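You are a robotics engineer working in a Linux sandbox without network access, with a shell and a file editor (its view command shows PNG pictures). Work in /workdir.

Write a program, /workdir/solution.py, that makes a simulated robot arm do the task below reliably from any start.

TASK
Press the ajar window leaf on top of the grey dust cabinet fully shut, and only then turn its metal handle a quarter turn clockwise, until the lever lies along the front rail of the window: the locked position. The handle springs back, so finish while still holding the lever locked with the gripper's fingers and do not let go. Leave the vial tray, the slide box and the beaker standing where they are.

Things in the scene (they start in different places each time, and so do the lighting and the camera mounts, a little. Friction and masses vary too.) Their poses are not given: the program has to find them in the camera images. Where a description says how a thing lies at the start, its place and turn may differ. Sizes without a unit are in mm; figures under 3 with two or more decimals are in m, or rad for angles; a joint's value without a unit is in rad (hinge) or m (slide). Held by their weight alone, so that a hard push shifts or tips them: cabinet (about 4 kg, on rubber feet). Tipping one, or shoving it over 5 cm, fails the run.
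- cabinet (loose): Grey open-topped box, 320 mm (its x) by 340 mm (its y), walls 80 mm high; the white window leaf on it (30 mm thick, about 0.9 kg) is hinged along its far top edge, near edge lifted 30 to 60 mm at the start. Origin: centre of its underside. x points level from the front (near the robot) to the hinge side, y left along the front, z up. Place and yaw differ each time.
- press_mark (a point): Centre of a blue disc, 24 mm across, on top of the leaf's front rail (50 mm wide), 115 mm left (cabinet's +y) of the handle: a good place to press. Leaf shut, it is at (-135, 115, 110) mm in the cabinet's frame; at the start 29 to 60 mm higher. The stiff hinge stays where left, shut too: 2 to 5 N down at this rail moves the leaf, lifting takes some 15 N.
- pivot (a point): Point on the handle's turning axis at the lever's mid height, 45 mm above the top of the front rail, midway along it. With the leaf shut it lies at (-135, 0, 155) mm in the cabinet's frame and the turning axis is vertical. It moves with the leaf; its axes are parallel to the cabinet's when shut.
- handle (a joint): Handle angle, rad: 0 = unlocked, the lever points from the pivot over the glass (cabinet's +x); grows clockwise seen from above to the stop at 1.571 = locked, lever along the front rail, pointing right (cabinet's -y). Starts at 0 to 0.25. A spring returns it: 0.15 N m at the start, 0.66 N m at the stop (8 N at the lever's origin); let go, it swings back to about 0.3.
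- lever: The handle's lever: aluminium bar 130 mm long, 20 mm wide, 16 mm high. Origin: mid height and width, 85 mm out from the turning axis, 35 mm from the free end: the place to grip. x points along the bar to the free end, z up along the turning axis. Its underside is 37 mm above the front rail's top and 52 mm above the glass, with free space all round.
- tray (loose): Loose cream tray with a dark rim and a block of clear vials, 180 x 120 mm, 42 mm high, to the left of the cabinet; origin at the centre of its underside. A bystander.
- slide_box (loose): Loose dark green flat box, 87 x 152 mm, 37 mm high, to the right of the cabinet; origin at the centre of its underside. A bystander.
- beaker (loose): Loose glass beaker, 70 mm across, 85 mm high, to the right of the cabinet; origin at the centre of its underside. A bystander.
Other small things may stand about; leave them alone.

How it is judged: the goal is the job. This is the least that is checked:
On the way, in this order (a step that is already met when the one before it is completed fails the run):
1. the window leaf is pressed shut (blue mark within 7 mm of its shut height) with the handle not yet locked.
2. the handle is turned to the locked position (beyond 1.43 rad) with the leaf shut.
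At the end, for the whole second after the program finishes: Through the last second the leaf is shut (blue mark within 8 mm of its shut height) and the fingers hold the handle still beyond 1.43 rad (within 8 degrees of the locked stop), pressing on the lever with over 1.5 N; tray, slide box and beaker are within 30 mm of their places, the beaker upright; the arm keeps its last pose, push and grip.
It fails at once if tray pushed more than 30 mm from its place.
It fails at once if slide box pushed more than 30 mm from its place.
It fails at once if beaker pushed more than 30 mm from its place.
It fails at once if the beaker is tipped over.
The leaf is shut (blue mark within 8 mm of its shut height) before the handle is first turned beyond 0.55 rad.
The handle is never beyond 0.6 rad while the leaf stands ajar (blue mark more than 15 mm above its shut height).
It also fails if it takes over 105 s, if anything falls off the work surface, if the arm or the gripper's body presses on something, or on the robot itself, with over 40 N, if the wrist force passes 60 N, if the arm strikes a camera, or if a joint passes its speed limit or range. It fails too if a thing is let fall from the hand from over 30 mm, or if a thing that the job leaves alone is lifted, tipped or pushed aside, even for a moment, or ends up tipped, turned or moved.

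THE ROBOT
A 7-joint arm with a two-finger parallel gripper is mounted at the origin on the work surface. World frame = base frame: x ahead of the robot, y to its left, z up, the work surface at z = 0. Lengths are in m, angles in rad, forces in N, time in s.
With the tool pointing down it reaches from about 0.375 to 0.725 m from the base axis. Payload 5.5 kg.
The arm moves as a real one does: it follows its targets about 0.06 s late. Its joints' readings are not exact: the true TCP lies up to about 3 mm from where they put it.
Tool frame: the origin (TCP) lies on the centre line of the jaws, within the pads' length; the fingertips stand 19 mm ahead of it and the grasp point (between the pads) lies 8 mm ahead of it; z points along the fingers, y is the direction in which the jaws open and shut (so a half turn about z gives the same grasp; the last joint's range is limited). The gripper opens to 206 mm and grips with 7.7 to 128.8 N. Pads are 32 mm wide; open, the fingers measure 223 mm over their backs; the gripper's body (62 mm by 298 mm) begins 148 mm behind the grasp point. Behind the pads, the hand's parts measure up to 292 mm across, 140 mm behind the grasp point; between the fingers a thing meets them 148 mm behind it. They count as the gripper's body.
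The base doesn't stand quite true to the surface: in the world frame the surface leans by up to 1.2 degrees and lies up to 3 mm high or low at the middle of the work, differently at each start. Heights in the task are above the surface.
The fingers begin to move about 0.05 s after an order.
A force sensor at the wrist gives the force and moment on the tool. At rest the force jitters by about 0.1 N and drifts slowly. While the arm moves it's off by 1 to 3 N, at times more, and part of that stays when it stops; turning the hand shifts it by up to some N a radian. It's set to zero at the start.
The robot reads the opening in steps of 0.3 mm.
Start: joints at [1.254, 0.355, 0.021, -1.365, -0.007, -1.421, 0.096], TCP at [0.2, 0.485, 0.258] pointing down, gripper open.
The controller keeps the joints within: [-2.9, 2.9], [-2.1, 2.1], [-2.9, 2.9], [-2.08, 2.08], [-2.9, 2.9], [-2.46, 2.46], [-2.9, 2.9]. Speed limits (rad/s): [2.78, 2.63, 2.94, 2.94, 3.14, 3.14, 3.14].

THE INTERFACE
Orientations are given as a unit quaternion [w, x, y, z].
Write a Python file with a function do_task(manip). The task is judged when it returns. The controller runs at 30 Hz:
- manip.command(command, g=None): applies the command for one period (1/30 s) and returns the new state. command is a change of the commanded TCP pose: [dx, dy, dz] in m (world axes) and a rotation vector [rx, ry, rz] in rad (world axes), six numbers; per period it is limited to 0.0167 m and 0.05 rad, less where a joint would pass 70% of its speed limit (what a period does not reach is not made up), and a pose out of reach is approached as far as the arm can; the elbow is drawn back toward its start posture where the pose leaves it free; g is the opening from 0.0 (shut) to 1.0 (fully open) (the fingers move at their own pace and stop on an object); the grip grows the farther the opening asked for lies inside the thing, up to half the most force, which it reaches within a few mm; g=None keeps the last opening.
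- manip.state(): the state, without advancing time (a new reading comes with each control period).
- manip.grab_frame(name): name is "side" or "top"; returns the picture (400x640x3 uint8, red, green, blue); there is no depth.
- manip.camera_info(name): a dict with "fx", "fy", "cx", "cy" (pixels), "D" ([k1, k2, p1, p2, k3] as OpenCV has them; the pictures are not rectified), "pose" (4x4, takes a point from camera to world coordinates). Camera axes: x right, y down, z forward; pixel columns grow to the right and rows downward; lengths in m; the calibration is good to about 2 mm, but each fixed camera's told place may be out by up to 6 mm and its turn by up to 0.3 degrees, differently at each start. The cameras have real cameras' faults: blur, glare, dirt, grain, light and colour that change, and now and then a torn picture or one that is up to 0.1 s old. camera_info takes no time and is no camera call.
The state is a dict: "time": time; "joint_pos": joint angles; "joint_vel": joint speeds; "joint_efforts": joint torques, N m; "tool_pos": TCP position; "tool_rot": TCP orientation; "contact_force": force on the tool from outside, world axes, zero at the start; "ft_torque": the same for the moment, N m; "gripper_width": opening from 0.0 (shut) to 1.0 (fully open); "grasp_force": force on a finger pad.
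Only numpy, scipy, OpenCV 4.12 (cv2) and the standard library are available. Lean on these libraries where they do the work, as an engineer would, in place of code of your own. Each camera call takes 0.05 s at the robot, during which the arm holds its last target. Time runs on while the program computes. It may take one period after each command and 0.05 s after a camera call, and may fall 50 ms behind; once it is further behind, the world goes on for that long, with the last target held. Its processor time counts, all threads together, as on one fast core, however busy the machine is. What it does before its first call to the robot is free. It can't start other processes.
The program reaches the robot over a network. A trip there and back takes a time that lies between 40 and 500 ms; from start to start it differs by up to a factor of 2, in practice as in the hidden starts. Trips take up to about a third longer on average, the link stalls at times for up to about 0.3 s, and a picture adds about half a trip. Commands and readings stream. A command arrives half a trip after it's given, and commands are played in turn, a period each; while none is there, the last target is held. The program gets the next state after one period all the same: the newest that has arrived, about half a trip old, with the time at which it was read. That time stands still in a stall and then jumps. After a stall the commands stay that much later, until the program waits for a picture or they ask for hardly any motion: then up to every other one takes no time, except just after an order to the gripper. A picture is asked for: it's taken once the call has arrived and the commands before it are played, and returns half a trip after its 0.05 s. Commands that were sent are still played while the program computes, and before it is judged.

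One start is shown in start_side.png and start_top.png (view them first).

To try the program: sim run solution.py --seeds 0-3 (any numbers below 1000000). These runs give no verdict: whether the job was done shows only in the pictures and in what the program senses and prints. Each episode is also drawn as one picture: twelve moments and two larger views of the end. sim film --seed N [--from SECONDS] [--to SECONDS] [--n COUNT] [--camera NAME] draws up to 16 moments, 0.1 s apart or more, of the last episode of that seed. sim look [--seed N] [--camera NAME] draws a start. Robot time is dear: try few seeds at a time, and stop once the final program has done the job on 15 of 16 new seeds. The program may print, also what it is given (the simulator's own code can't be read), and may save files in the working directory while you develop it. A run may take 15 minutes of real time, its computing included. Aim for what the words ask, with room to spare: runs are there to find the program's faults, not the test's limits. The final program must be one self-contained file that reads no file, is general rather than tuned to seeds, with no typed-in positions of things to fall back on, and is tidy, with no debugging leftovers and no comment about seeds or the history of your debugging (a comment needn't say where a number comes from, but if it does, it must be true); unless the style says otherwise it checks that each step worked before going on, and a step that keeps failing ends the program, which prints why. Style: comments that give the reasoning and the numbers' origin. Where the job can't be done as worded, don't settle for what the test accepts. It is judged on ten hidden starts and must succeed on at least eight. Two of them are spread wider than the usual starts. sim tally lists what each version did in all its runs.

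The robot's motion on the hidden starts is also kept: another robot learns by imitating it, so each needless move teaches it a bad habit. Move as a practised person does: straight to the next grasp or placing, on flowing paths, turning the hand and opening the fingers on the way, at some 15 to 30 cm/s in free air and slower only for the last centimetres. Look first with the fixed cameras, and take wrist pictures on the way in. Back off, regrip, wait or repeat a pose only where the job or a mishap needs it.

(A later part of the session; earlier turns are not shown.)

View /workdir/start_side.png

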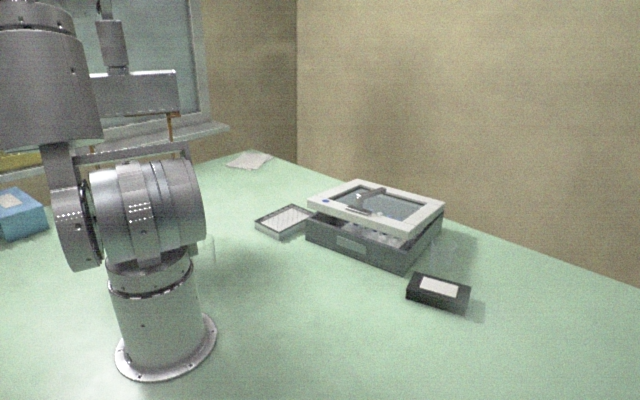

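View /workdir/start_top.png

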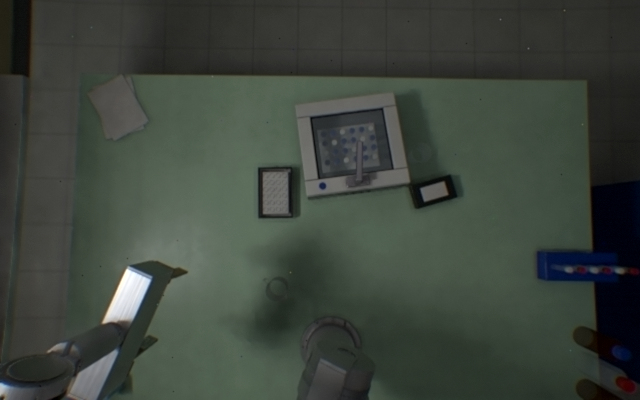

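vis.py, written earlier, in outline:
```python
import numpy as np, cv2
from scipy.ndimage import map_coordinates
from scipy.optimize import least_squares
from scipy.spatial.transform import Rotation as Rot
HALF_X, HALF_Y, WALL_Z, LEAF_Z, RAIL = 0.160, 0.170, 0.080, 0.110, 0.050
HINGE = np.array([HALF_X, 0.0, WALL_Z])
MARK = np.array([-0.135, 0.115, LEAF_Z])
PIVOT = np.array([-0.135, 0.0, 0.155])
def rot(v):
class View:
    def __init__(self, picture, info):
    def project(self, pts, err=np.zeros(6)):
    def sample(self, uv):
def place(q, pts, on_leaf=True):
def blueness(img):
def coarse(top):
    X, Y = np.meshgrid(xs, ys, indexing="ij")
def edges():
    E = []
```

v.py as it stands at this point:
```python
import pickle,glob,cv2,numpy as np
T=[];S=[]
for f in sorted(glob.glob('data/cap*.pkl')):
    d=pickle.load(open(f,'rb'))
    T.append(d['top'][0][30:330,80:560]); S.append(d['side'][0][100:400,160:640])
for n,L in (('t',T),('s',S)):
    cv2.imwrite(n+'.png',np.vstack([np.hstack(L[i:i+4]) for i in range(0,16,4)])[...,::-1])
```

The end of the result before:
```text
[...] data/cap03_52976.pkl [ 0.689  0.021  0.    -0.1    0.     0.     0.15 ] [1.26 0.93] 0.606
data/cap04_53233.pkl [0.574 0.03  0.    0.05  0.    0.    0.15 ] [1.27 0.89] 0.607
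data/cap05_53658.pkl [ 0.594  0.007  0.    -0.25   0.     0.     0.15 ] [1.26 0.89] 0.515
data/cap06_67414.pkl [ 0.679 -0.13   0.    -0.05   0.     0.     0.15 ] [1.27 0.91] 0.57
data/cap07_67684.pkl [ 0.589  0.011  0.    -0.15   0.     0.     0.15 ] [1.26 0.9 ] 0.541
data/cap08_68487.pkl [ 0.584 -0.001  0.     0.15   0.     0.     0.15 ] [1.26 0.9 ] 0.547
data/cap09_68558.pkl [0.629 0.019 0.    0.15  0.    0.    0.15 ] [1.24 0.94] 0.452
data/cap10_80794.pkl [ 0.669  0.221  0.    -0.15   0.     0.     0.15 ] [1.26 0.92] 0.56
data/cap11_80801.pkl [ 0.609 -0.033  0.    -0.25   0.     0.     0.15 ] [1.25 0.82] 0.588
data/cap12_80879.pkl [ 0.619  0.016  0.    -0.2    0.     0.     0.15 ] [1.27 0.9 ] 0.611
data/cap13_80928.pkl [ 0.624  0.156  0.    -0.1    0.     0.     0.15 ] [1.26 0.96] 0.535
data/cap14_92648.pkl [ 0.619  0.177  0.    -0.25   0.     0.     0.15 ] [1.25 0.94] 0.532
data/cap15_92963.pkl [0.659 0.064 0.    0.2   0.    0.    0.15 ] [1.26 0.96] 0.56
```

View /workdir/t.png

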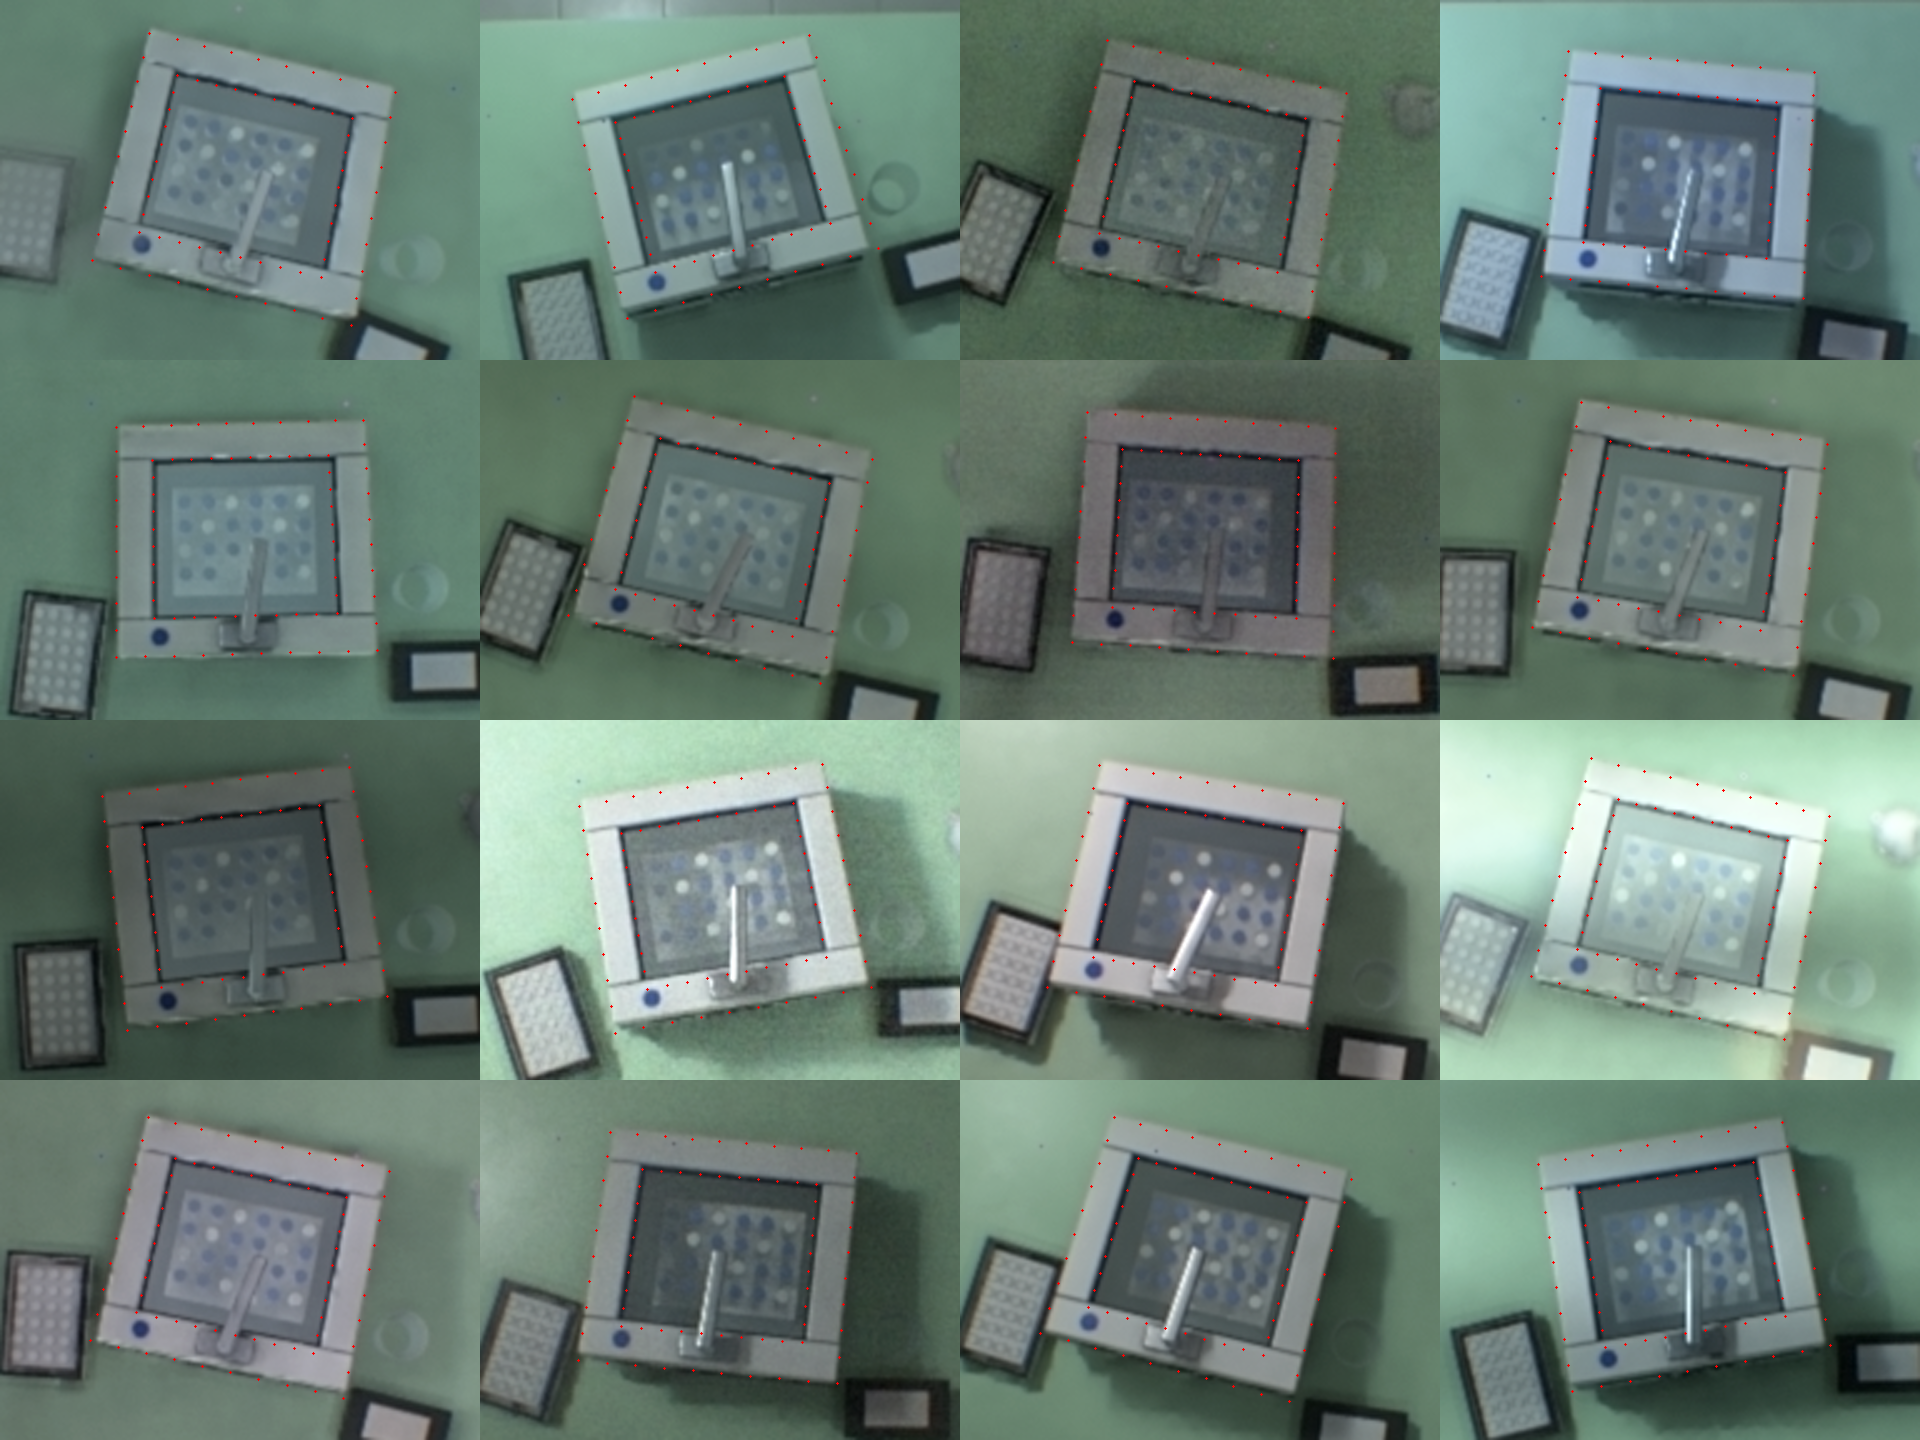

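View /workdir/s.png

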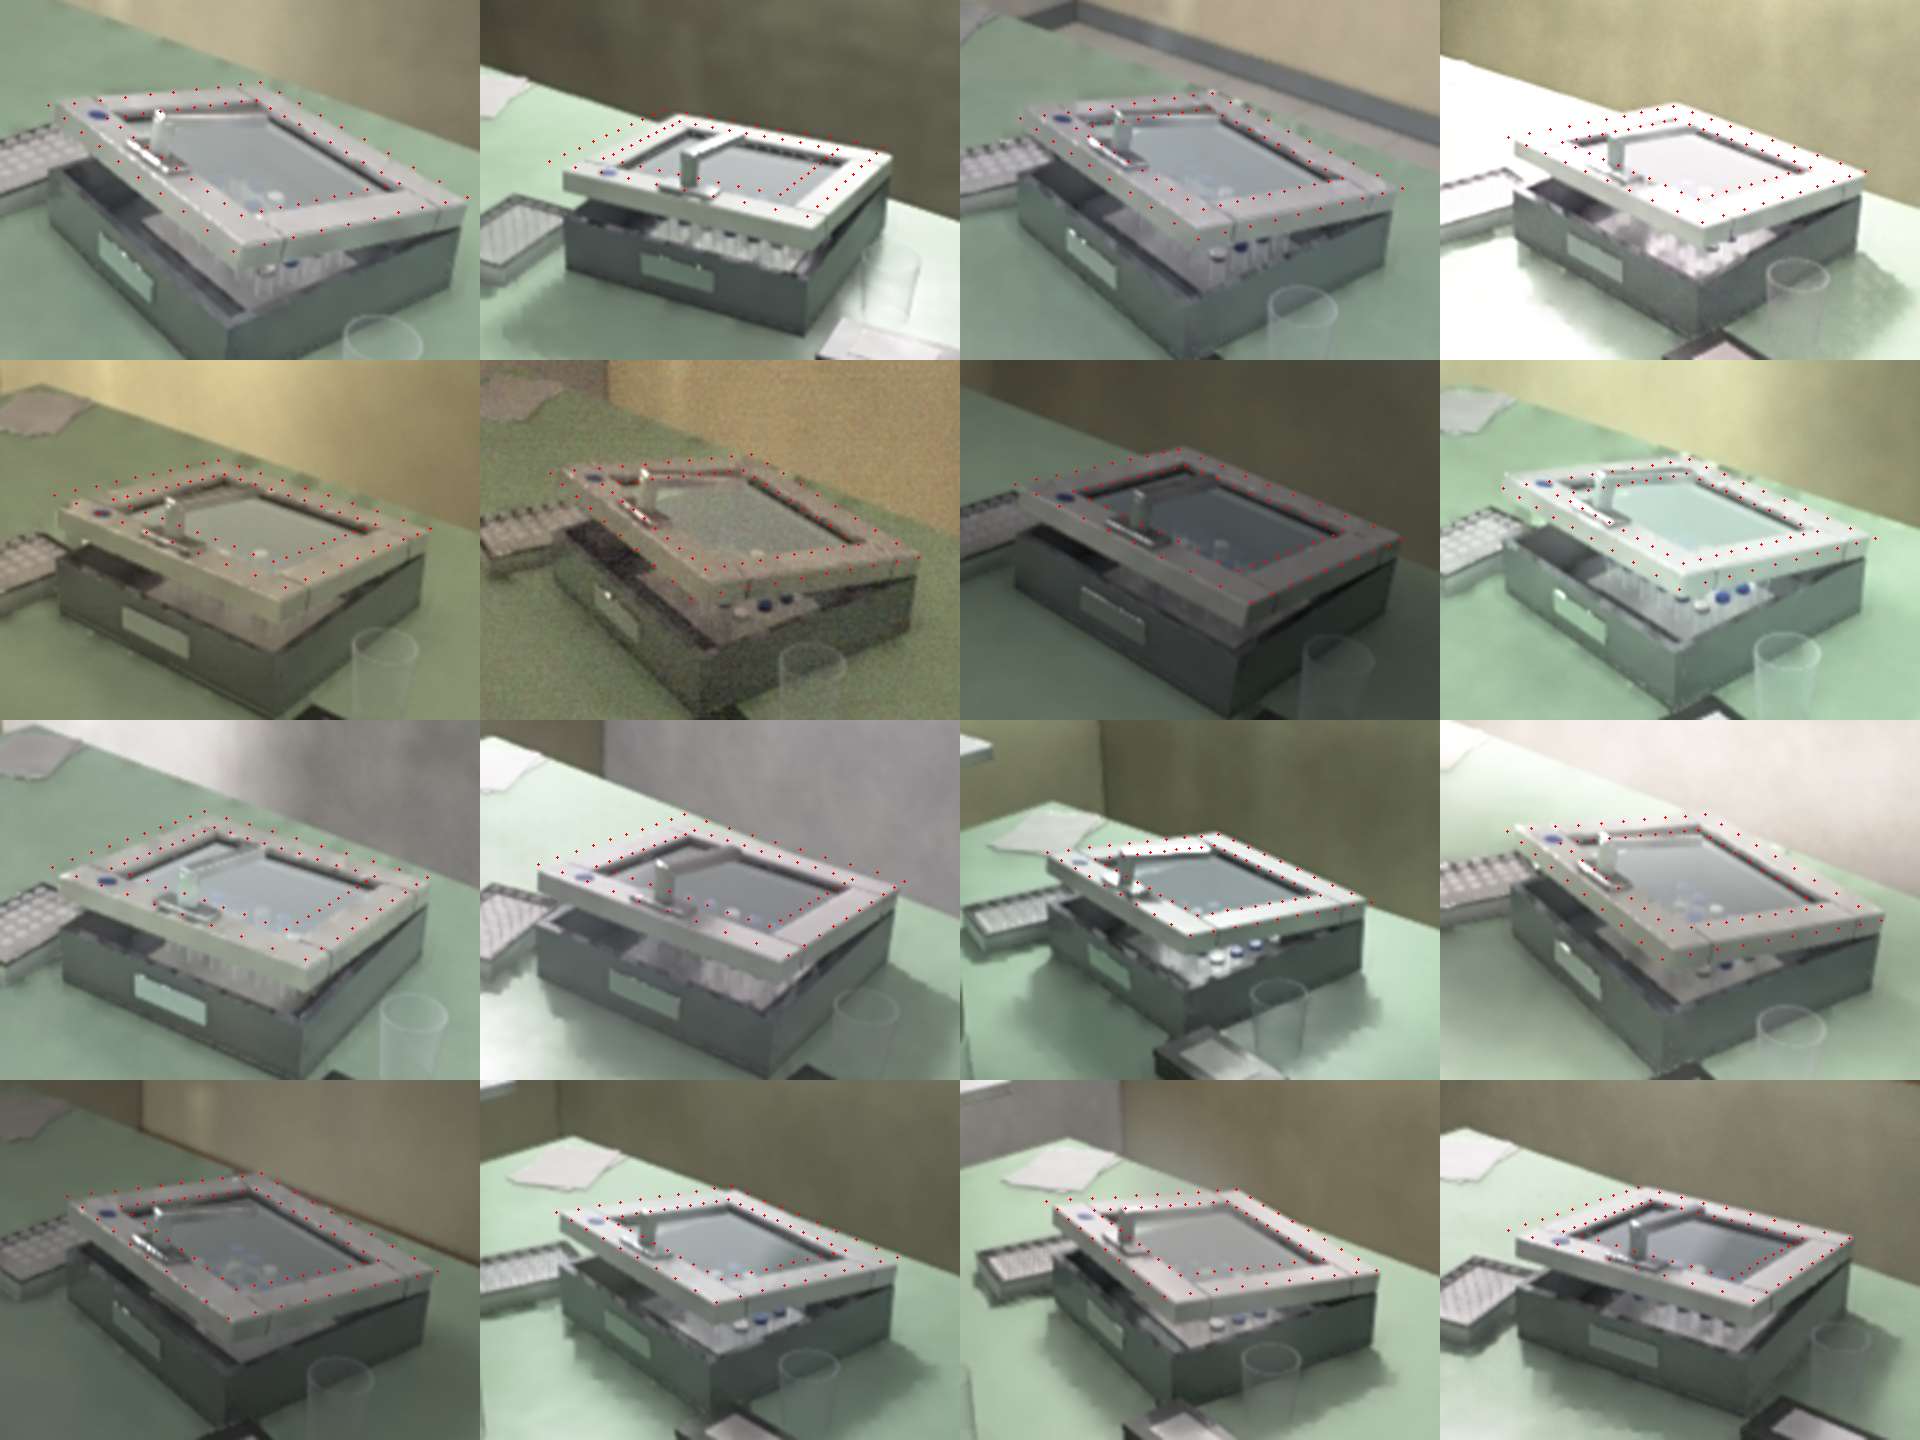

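```bash
cd /workdir; cat >> vis.py <<'E'

USE = {"top": ["leafbackT", "leafleftT", "leafrightT", "infront", "inback", "inleft", "inright"],
       "side": ["leafbackT", "leafleftT", "leaffrontB", "leafrightB", "leafleftV", "leafrightV","leafbackV","leaffrontV", "boxfrontB", "boxrightB", "boxleftV", "boxrightV", "boxfrontV", "boxbackV","infront", "inright"]}
USE["side"] = ["leafbackT", "leafleftT", "leaffrontB", "leafrightB", "leafleftV", "leafrightV", "boxfrontB", "boxrightB", "boxleftV", "boxrightV", "boxfrontV","infront", "inright", "boxfrontT", "boxrightT","inback","inleft"]
def pieces(cam):
    A, B, L, N = [], [], [], []
    for nm, a, b, lf, n1, n2 in edges():
        if nm not in USE[cam]: continue
        ln = np.linalg.norm(b - a)
        k = max(1, int(round(ln / 0.05)))
        m = 0.008 / ln
        s = np.linspace(m, 1 - m, k + 1)
        for i in range(k):
            A.append(a + (b - a) * s[i]); B.append(a + (b - a) * s[i + 1]); L.append(lf); N.append(nm)
    return np.stack([A, B], 1), np.array(L)[:, None], np.array(N)

def profiles(view, ends, reach):
    d = ends[:, 1] - ends[:, 0]
    nrm = np.stack([-d[:, 1], d[:, 0]], 1) / np.linalg.norm(d, axis=1)[:, None]
    offs = np.arange(-reach - 0.5, reach + 0.51, 0.25)
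    along = ends[:, :1] + d[:, None] * np.linspace(0, 1, 10)[None, :, None]
    uv = along[:, :, None] + nrm[:, None, None] * offs[None, None, :, None]
    col = view.sample(uv.reshape(-1, len(offs), 2)).reshape(len(ends), 10, len(offs), 3).mean(1)
    return nrm, offs[2:-2], np.linalg.norm(col[:, 4:] - col[:, :-4], axis=2), col

SIG = np.array([1, 1, 0.003, 1, 0.010, 0.010, 0.1] + ([0.003] * 3 + [0.0025] * 3) * 2)
def refine(views, q0):
    P = [pieces(c) for c in ("top", "side")]
    p0 = np.r_[q0, np.zeros(12)]
    p = p0.copy()
    proj = lambda p, i: views[i].project(place(p, P[i][0], P[i][1]), p[7 + 6 * i:13 + 6 * i])
    # side alignment
    best = (-1,)
    sh = np.stack(np.meshgrid(*[np.arange(-9, 9.1, 1.0)] * 2), -1).reshape(-1, 2)
    for ajar in np.arange(0.07, 0.24, 0.01):
        p[6] = ajar
        nrm, offs, g, _ = profiles(views[1], proj(p, 1), 13)
        idx = np.round((sh @ nrm.T - offs[0]) / 0.25).astype(int)
        sc = np.tanh(g / 0.15)[np.arange(len(g)), idx].mean(1)
        if sc.max() > best[0]: best = (sc.max(), ajar, sh[sc.argmax()])
    p[6] = best[1]
    shift = [np.zeros(2), best[2]]
    for reach in (3.5, 2.5, 1.5, 1.5):
        obs = []
        for i in range(2):
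            ends = proj(p, i) + shift[i]
            nrm, offs, g, _ = profiles(views[i], ends, reach)
            k = g.argmax(1); r = np.arange(len(g))
            ok = (k > 0) & (k < len(offs) - 1)
            w = np.tanh(g[r, k] / 0.1) * ok
            obs.append((nrm, (ends.mean(1) * nrm).sum(1) + offs[k], w))
        shift = [0, 0]
        def raw(p):
            return [((proj(p, i).mean(1) * obs[i][0]).sum(1) - obs[i][1]) for i in range(2)]
        def res(p):
            e = np.concatenate([r * o[2] for r, o in zip(raw(p), obs)]) / 0.5
            e = np.sign(e) * np.sqrt(np.log1p(e * e))
            return np.r_[e, (p - p0) / SIG]
        sol = least_squares(res, p, x_scale=np.minimum(SIG, 0.01), max_nfev=6)
        p = sol.x
    return p, raw(p), obs, P, best, np.sqrt(np.diag(np.linalg.inv(sol.jac.T @ sol.jac)))
E
cat > t2.py <<'E'
import pickle,glob,time,collections
from vis import *
cv2.setNumThreads(1)
np.set_printoptions(linewidth=200,suppress=True)
T=[];S=[]; R=collections.defaultdict(list); PR=collections.defaultdict(list)
for f in sorted(glob.glob('data/cap*.pkl')):
    d=pickle.load(open(f,'rb'))
    V=[View(d[c][0],d[c+'_info']) for c in ('top','side')]
    q,sc=coarse(V[0])
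    t0=time.process_time()
    p,raw,obs,P,best,sd=refine(V,q)
    print(f[5:10],(p*1000).round(0),best[2],[round(np.mean((abs(r)<.7)&(o[2]>.3)),2) for r,o in zip(raw,obs)],round(time.process_time()-t0,3))
    for i,(v,c,L) in enumerate(zip(V,('top','side'),(T,S))):
        for n,r,w in zip(P[i][2],raw[i],obs[i][2]): R[c,n].append((r,w))
        ctr=v.project(place(q,np.array([0,0,.07]))).astype(int)
        o=ctr-[96,72]
        im=cv2.resize(d[c][0][o[1]:o[1]+144,o[0]:o[0]+192],None,fx=2.5,fy=2.5,interpolation=cv2.INTER_CUBIC)
        e=p[7+6*i:13+6*i]
        for pt in ((v.project(place(p,P[i][0],P[i][1]),e)-o+.5)*2.5-.5).reshape(-1,2): cv2.circle(im,tuple(pt.round().astype(int).tolist()),1,(255,0,0),-1)
        for pt in ((v.project(place(p,np.array([MARK,PIVOT+[0,0,.008]])),e)-o+.5)*2.5-.5).reshape(-1,2): cv2.circle(im,tuple(pt.round().astype(int).tolist()),1,(255,255,0),-1)
        # blue centroid
        m=v.project(place(p,MARK),e); g=np.stack(np.meshgrid(*[np.arange(-7,7.1,.5)]*2),-1)
        b=blueness(v.sample(m+g)); b=np.clip(b-(b.max()+np.median(b))/2,0,None)
        R[c,'mu'].append(((b*g[...,0]).sum()/b.sum(),1)); R[c,'mv'].append(((b*g[...,1]).sum()/b.sum(),1))
        L.append(im)
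print((sd*1000).round(1))
for k,v in sorted(R.items()):
    v=np.array(v); g=v[:,1]>.3
    print(k,'n %.2f med %.2f mad %.2f'%(g.mean(),np.median(v[g,0]),1.48*np.median(abs(v[g,0]-np.median(v[g,0])))))
for n,L in (('t',T),('s',S)):
    cv2.imwrite(n+'.png',np.vstack([np.hstack(L[i:i+4]) for i in range(0,16,4)])[...,::-1])
E
OMP_NUM_THREADS=1 python3 t2.py
```

View /workdir/s.png

```text
cap00 [ 556. -143.   -3. -245.   10.    3.  189.    1.    0.   -1.    0.   -0.   -0.   -1.   -0.    3.    1.   -2.    0.] [2. 2.] [np.float64(0.76), np.float64(0.73)] 0.399
cap01 [717.  58.  -4. 226.  -0.  14. 109.   2.  -2.   1.  -1.  -2.   0.  -2.   2.   3.   2.  -1.   2.] [4. 1.] [np.float64(0.73), np.float64(0.69)] 0.387
cap02 [ 606.  -40.   -1. -203.   11.   -6.  198.    1.    1.   -0.    1.   -0.    0.   -1.   -1.    1.   -1.   -0.   -0.] [-1.  0.] [np.float64(0.76), np.float64(0.64)] 0.421
cap03 [ 692.   19.   -1. -111.   14.   -7.  144.    0.   -0.    2.   -0.   -1.    0.   -0.    0.   -0.   -1.    2.   -0.] [2. 0.] [np.float64(0.73), np.float64(0.56)] 0.442
cap04 [577.  29.  -1.  42.  -1.  -8. 121.   0.   1.  -1.   0.  -0.   0.  -0.  -1.   2.   1.  -0.  -1.] [1. 0.] [np.float64(0.7), np.float64(0.65)] 0.355
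cap05 [ 600.    3.    1. -203.   11.   10.   49.   -0.   -0.   -1.   -0.    0.    0.    0.    0.   -0.   -1.   -0.   -0.] [2. 0.] [np.float64(0.51), np.float64(0.67)] 0.493
cap06 [ 690. -127.   -0.  -61.   -2.   12.  105.    2.    2.    1.    1.   -2.   -0.   -2.   -2.   -1.   -1.    0.    0.] [ 0. -2.] [np.float64(0.76), np.float64(0.68)] 0.487
cap07 [ 594.   17.   -0. -133.   11.   -5.  199.    1.    2.   -0.    2.   -0.    0.   -1.   -2.    0.   -1.   -0.   -1.] [-1. -1.] [np.float64(0.76), np.float64(0.69)] 0.417
cap08 [591.  -2.  -2. 144.  -5.   9. 127.   1.  -0.  -1.  -0.  -1.   0.  -1.   0.   2.   2.  -2.   0.] [2. 1.] [np.float64(0.73), np.float64(0.77)] 0.473
cap09 [635.  24.  -4. 142.   0.  10. 138.  -1.   2.   0.   1.   0.   1.   1.  -2.   3.   1.  -3.  -2.] [-1.  1.] [np.float64(0.78), np.float64(0.63)] 0.392
cap10 [ 675.  222.   -1. -157.   -4.  -11.  146.   -1.    2.    0.    1.    0.    1.    1.   -2.    0.    0.    1.   -3.] [-1. -1.] [np.float64(0.78), np.float64(0.73)] 0.409
cap11 [ 618.  -33.    0. -230.   -2.   -3.  162.    3.    0.    1.    0.   -2.    0.   -3.   -0.   -1.   -0.    2.    1.] [ 3. -3.] [np.float64(0.73), np.float64(0.56)] 0.383
cap12 [ 627.   20.   -2. -177.    6.   15.  116.    1.    2.    1.    2.   -1.    0.   -1.   -2.    1.   -1.   -1.   -0.] [ 0. -1.] [np.float64(0.76), np.float64(0.62)] 0.359
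cap13 [ 628.  157.   -2. -120.    8.    6.  161.    0.    1.   -1.    1.   -0.   -0.   -0.   -1.    3.    1.   -2.   -0.] [0. 1.] [np.float64(0.78), np.float64(0.67)] 0.399
cap14 [ 629.  177.   -2. -232.   10.    3.  136.    0.    0.   -0.   -0.   -1.   -0.   -0.   -0.    2.    1.   -1.    0.] [3. 1.] [np.float64(0.76), np.float64(0.6)] 0.396
cap15 [671.  66.   1. 189.   1.  11.  99.   1.  -0.  -1.  -0.  -1.   0.  -1.   0.   0.   0.  -0.   1.] [ 2. -1.] [np.float64(0.76), np.float64(0.65)] 0.425
[3.3 3.2 2.2 4.  4.1 4.  3.2 2.6 2.6 2.5 2.2 2.2 2.4 2.6 2.6 2.5 2.2 2.1 2.1]
('side', np.str_('boxfrontB')) n 0.93 med 0.00 mad 0.12
('side', np.str_('boxfrontT')) n 0.39 med 0.22 mad 0.39
('side', np.str_('boxfrontV')) n 0.94 med -0.08 mad 0.24
('side', np.str_('boxleftV')) n 0.94 med -0.09 mad 0.24
('side', np.str_('boxrightB')) n 0.95 med -0.13 mad 0.21
('side', np.str_('boxrightT')) n 0.54 med 0.07 mad 0.24
('side', np.str_('boxrightV')) n 1.00 med 0.26 mad 0.18
('side', np.str_('inback')) n 0.55 med 0.88 mad 0.49
('side', np.str_('infront')) n 0.84 med -0.01 mad 0.48
('side', np.str_('inleft')) n 0.91 med 0.04 mad 0.41
('side', np.str_('inright')) n 0.66 med -0.99 mad 0.35
('side', np.str_('leafbackT')) n 0.92 med -0.01 mad 0.33
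('side', np.str_('leaffrontB')) n 0.90 med 0.01 mad 0.33
('side', np.str_('leafleftT')) n 0.75 med 0.02 mad 0.34
('side', np.str_('leafleftV')) n 0.81 med -0.22 mad 0.39
('side', np.str_('leafrightB')) n 0.86 med 0.18 mad 0.36
('side', np.str_('leafrightV')) n 0.94 med 0.47 mad 0.24
('side', 'mu') n 1.00 med -0.17 mad 0.21
('side', 'mv') n 1.00 med -0.39 mad 0.09
('top', np.str_('inback')) n 1.00 med 0.03 mad 0.24
('top', np.str_('infront')) n 0.86 med 0.02 mad 0.34
('top', np.str_('inleft')) n 0.56 med -1.23 mad 0.12
('top', np.str_('inright')) n 0.38 med -1.20 mad 0.04
('top', np.str_('leafbackT')) n 1.00 med -0.01 mad 0.14
('top', np.str_('leafleftT')) n 0.97 med 0.04 mad 0.22
('top', np.str_('leafrightT')) n 0.96 med 0.01 mad 0.27
('top', 'mu') n 1.00 med 0.17 mad 0.55
('top', 'mv') n 1.00 med -0.51 mad 0.32
```

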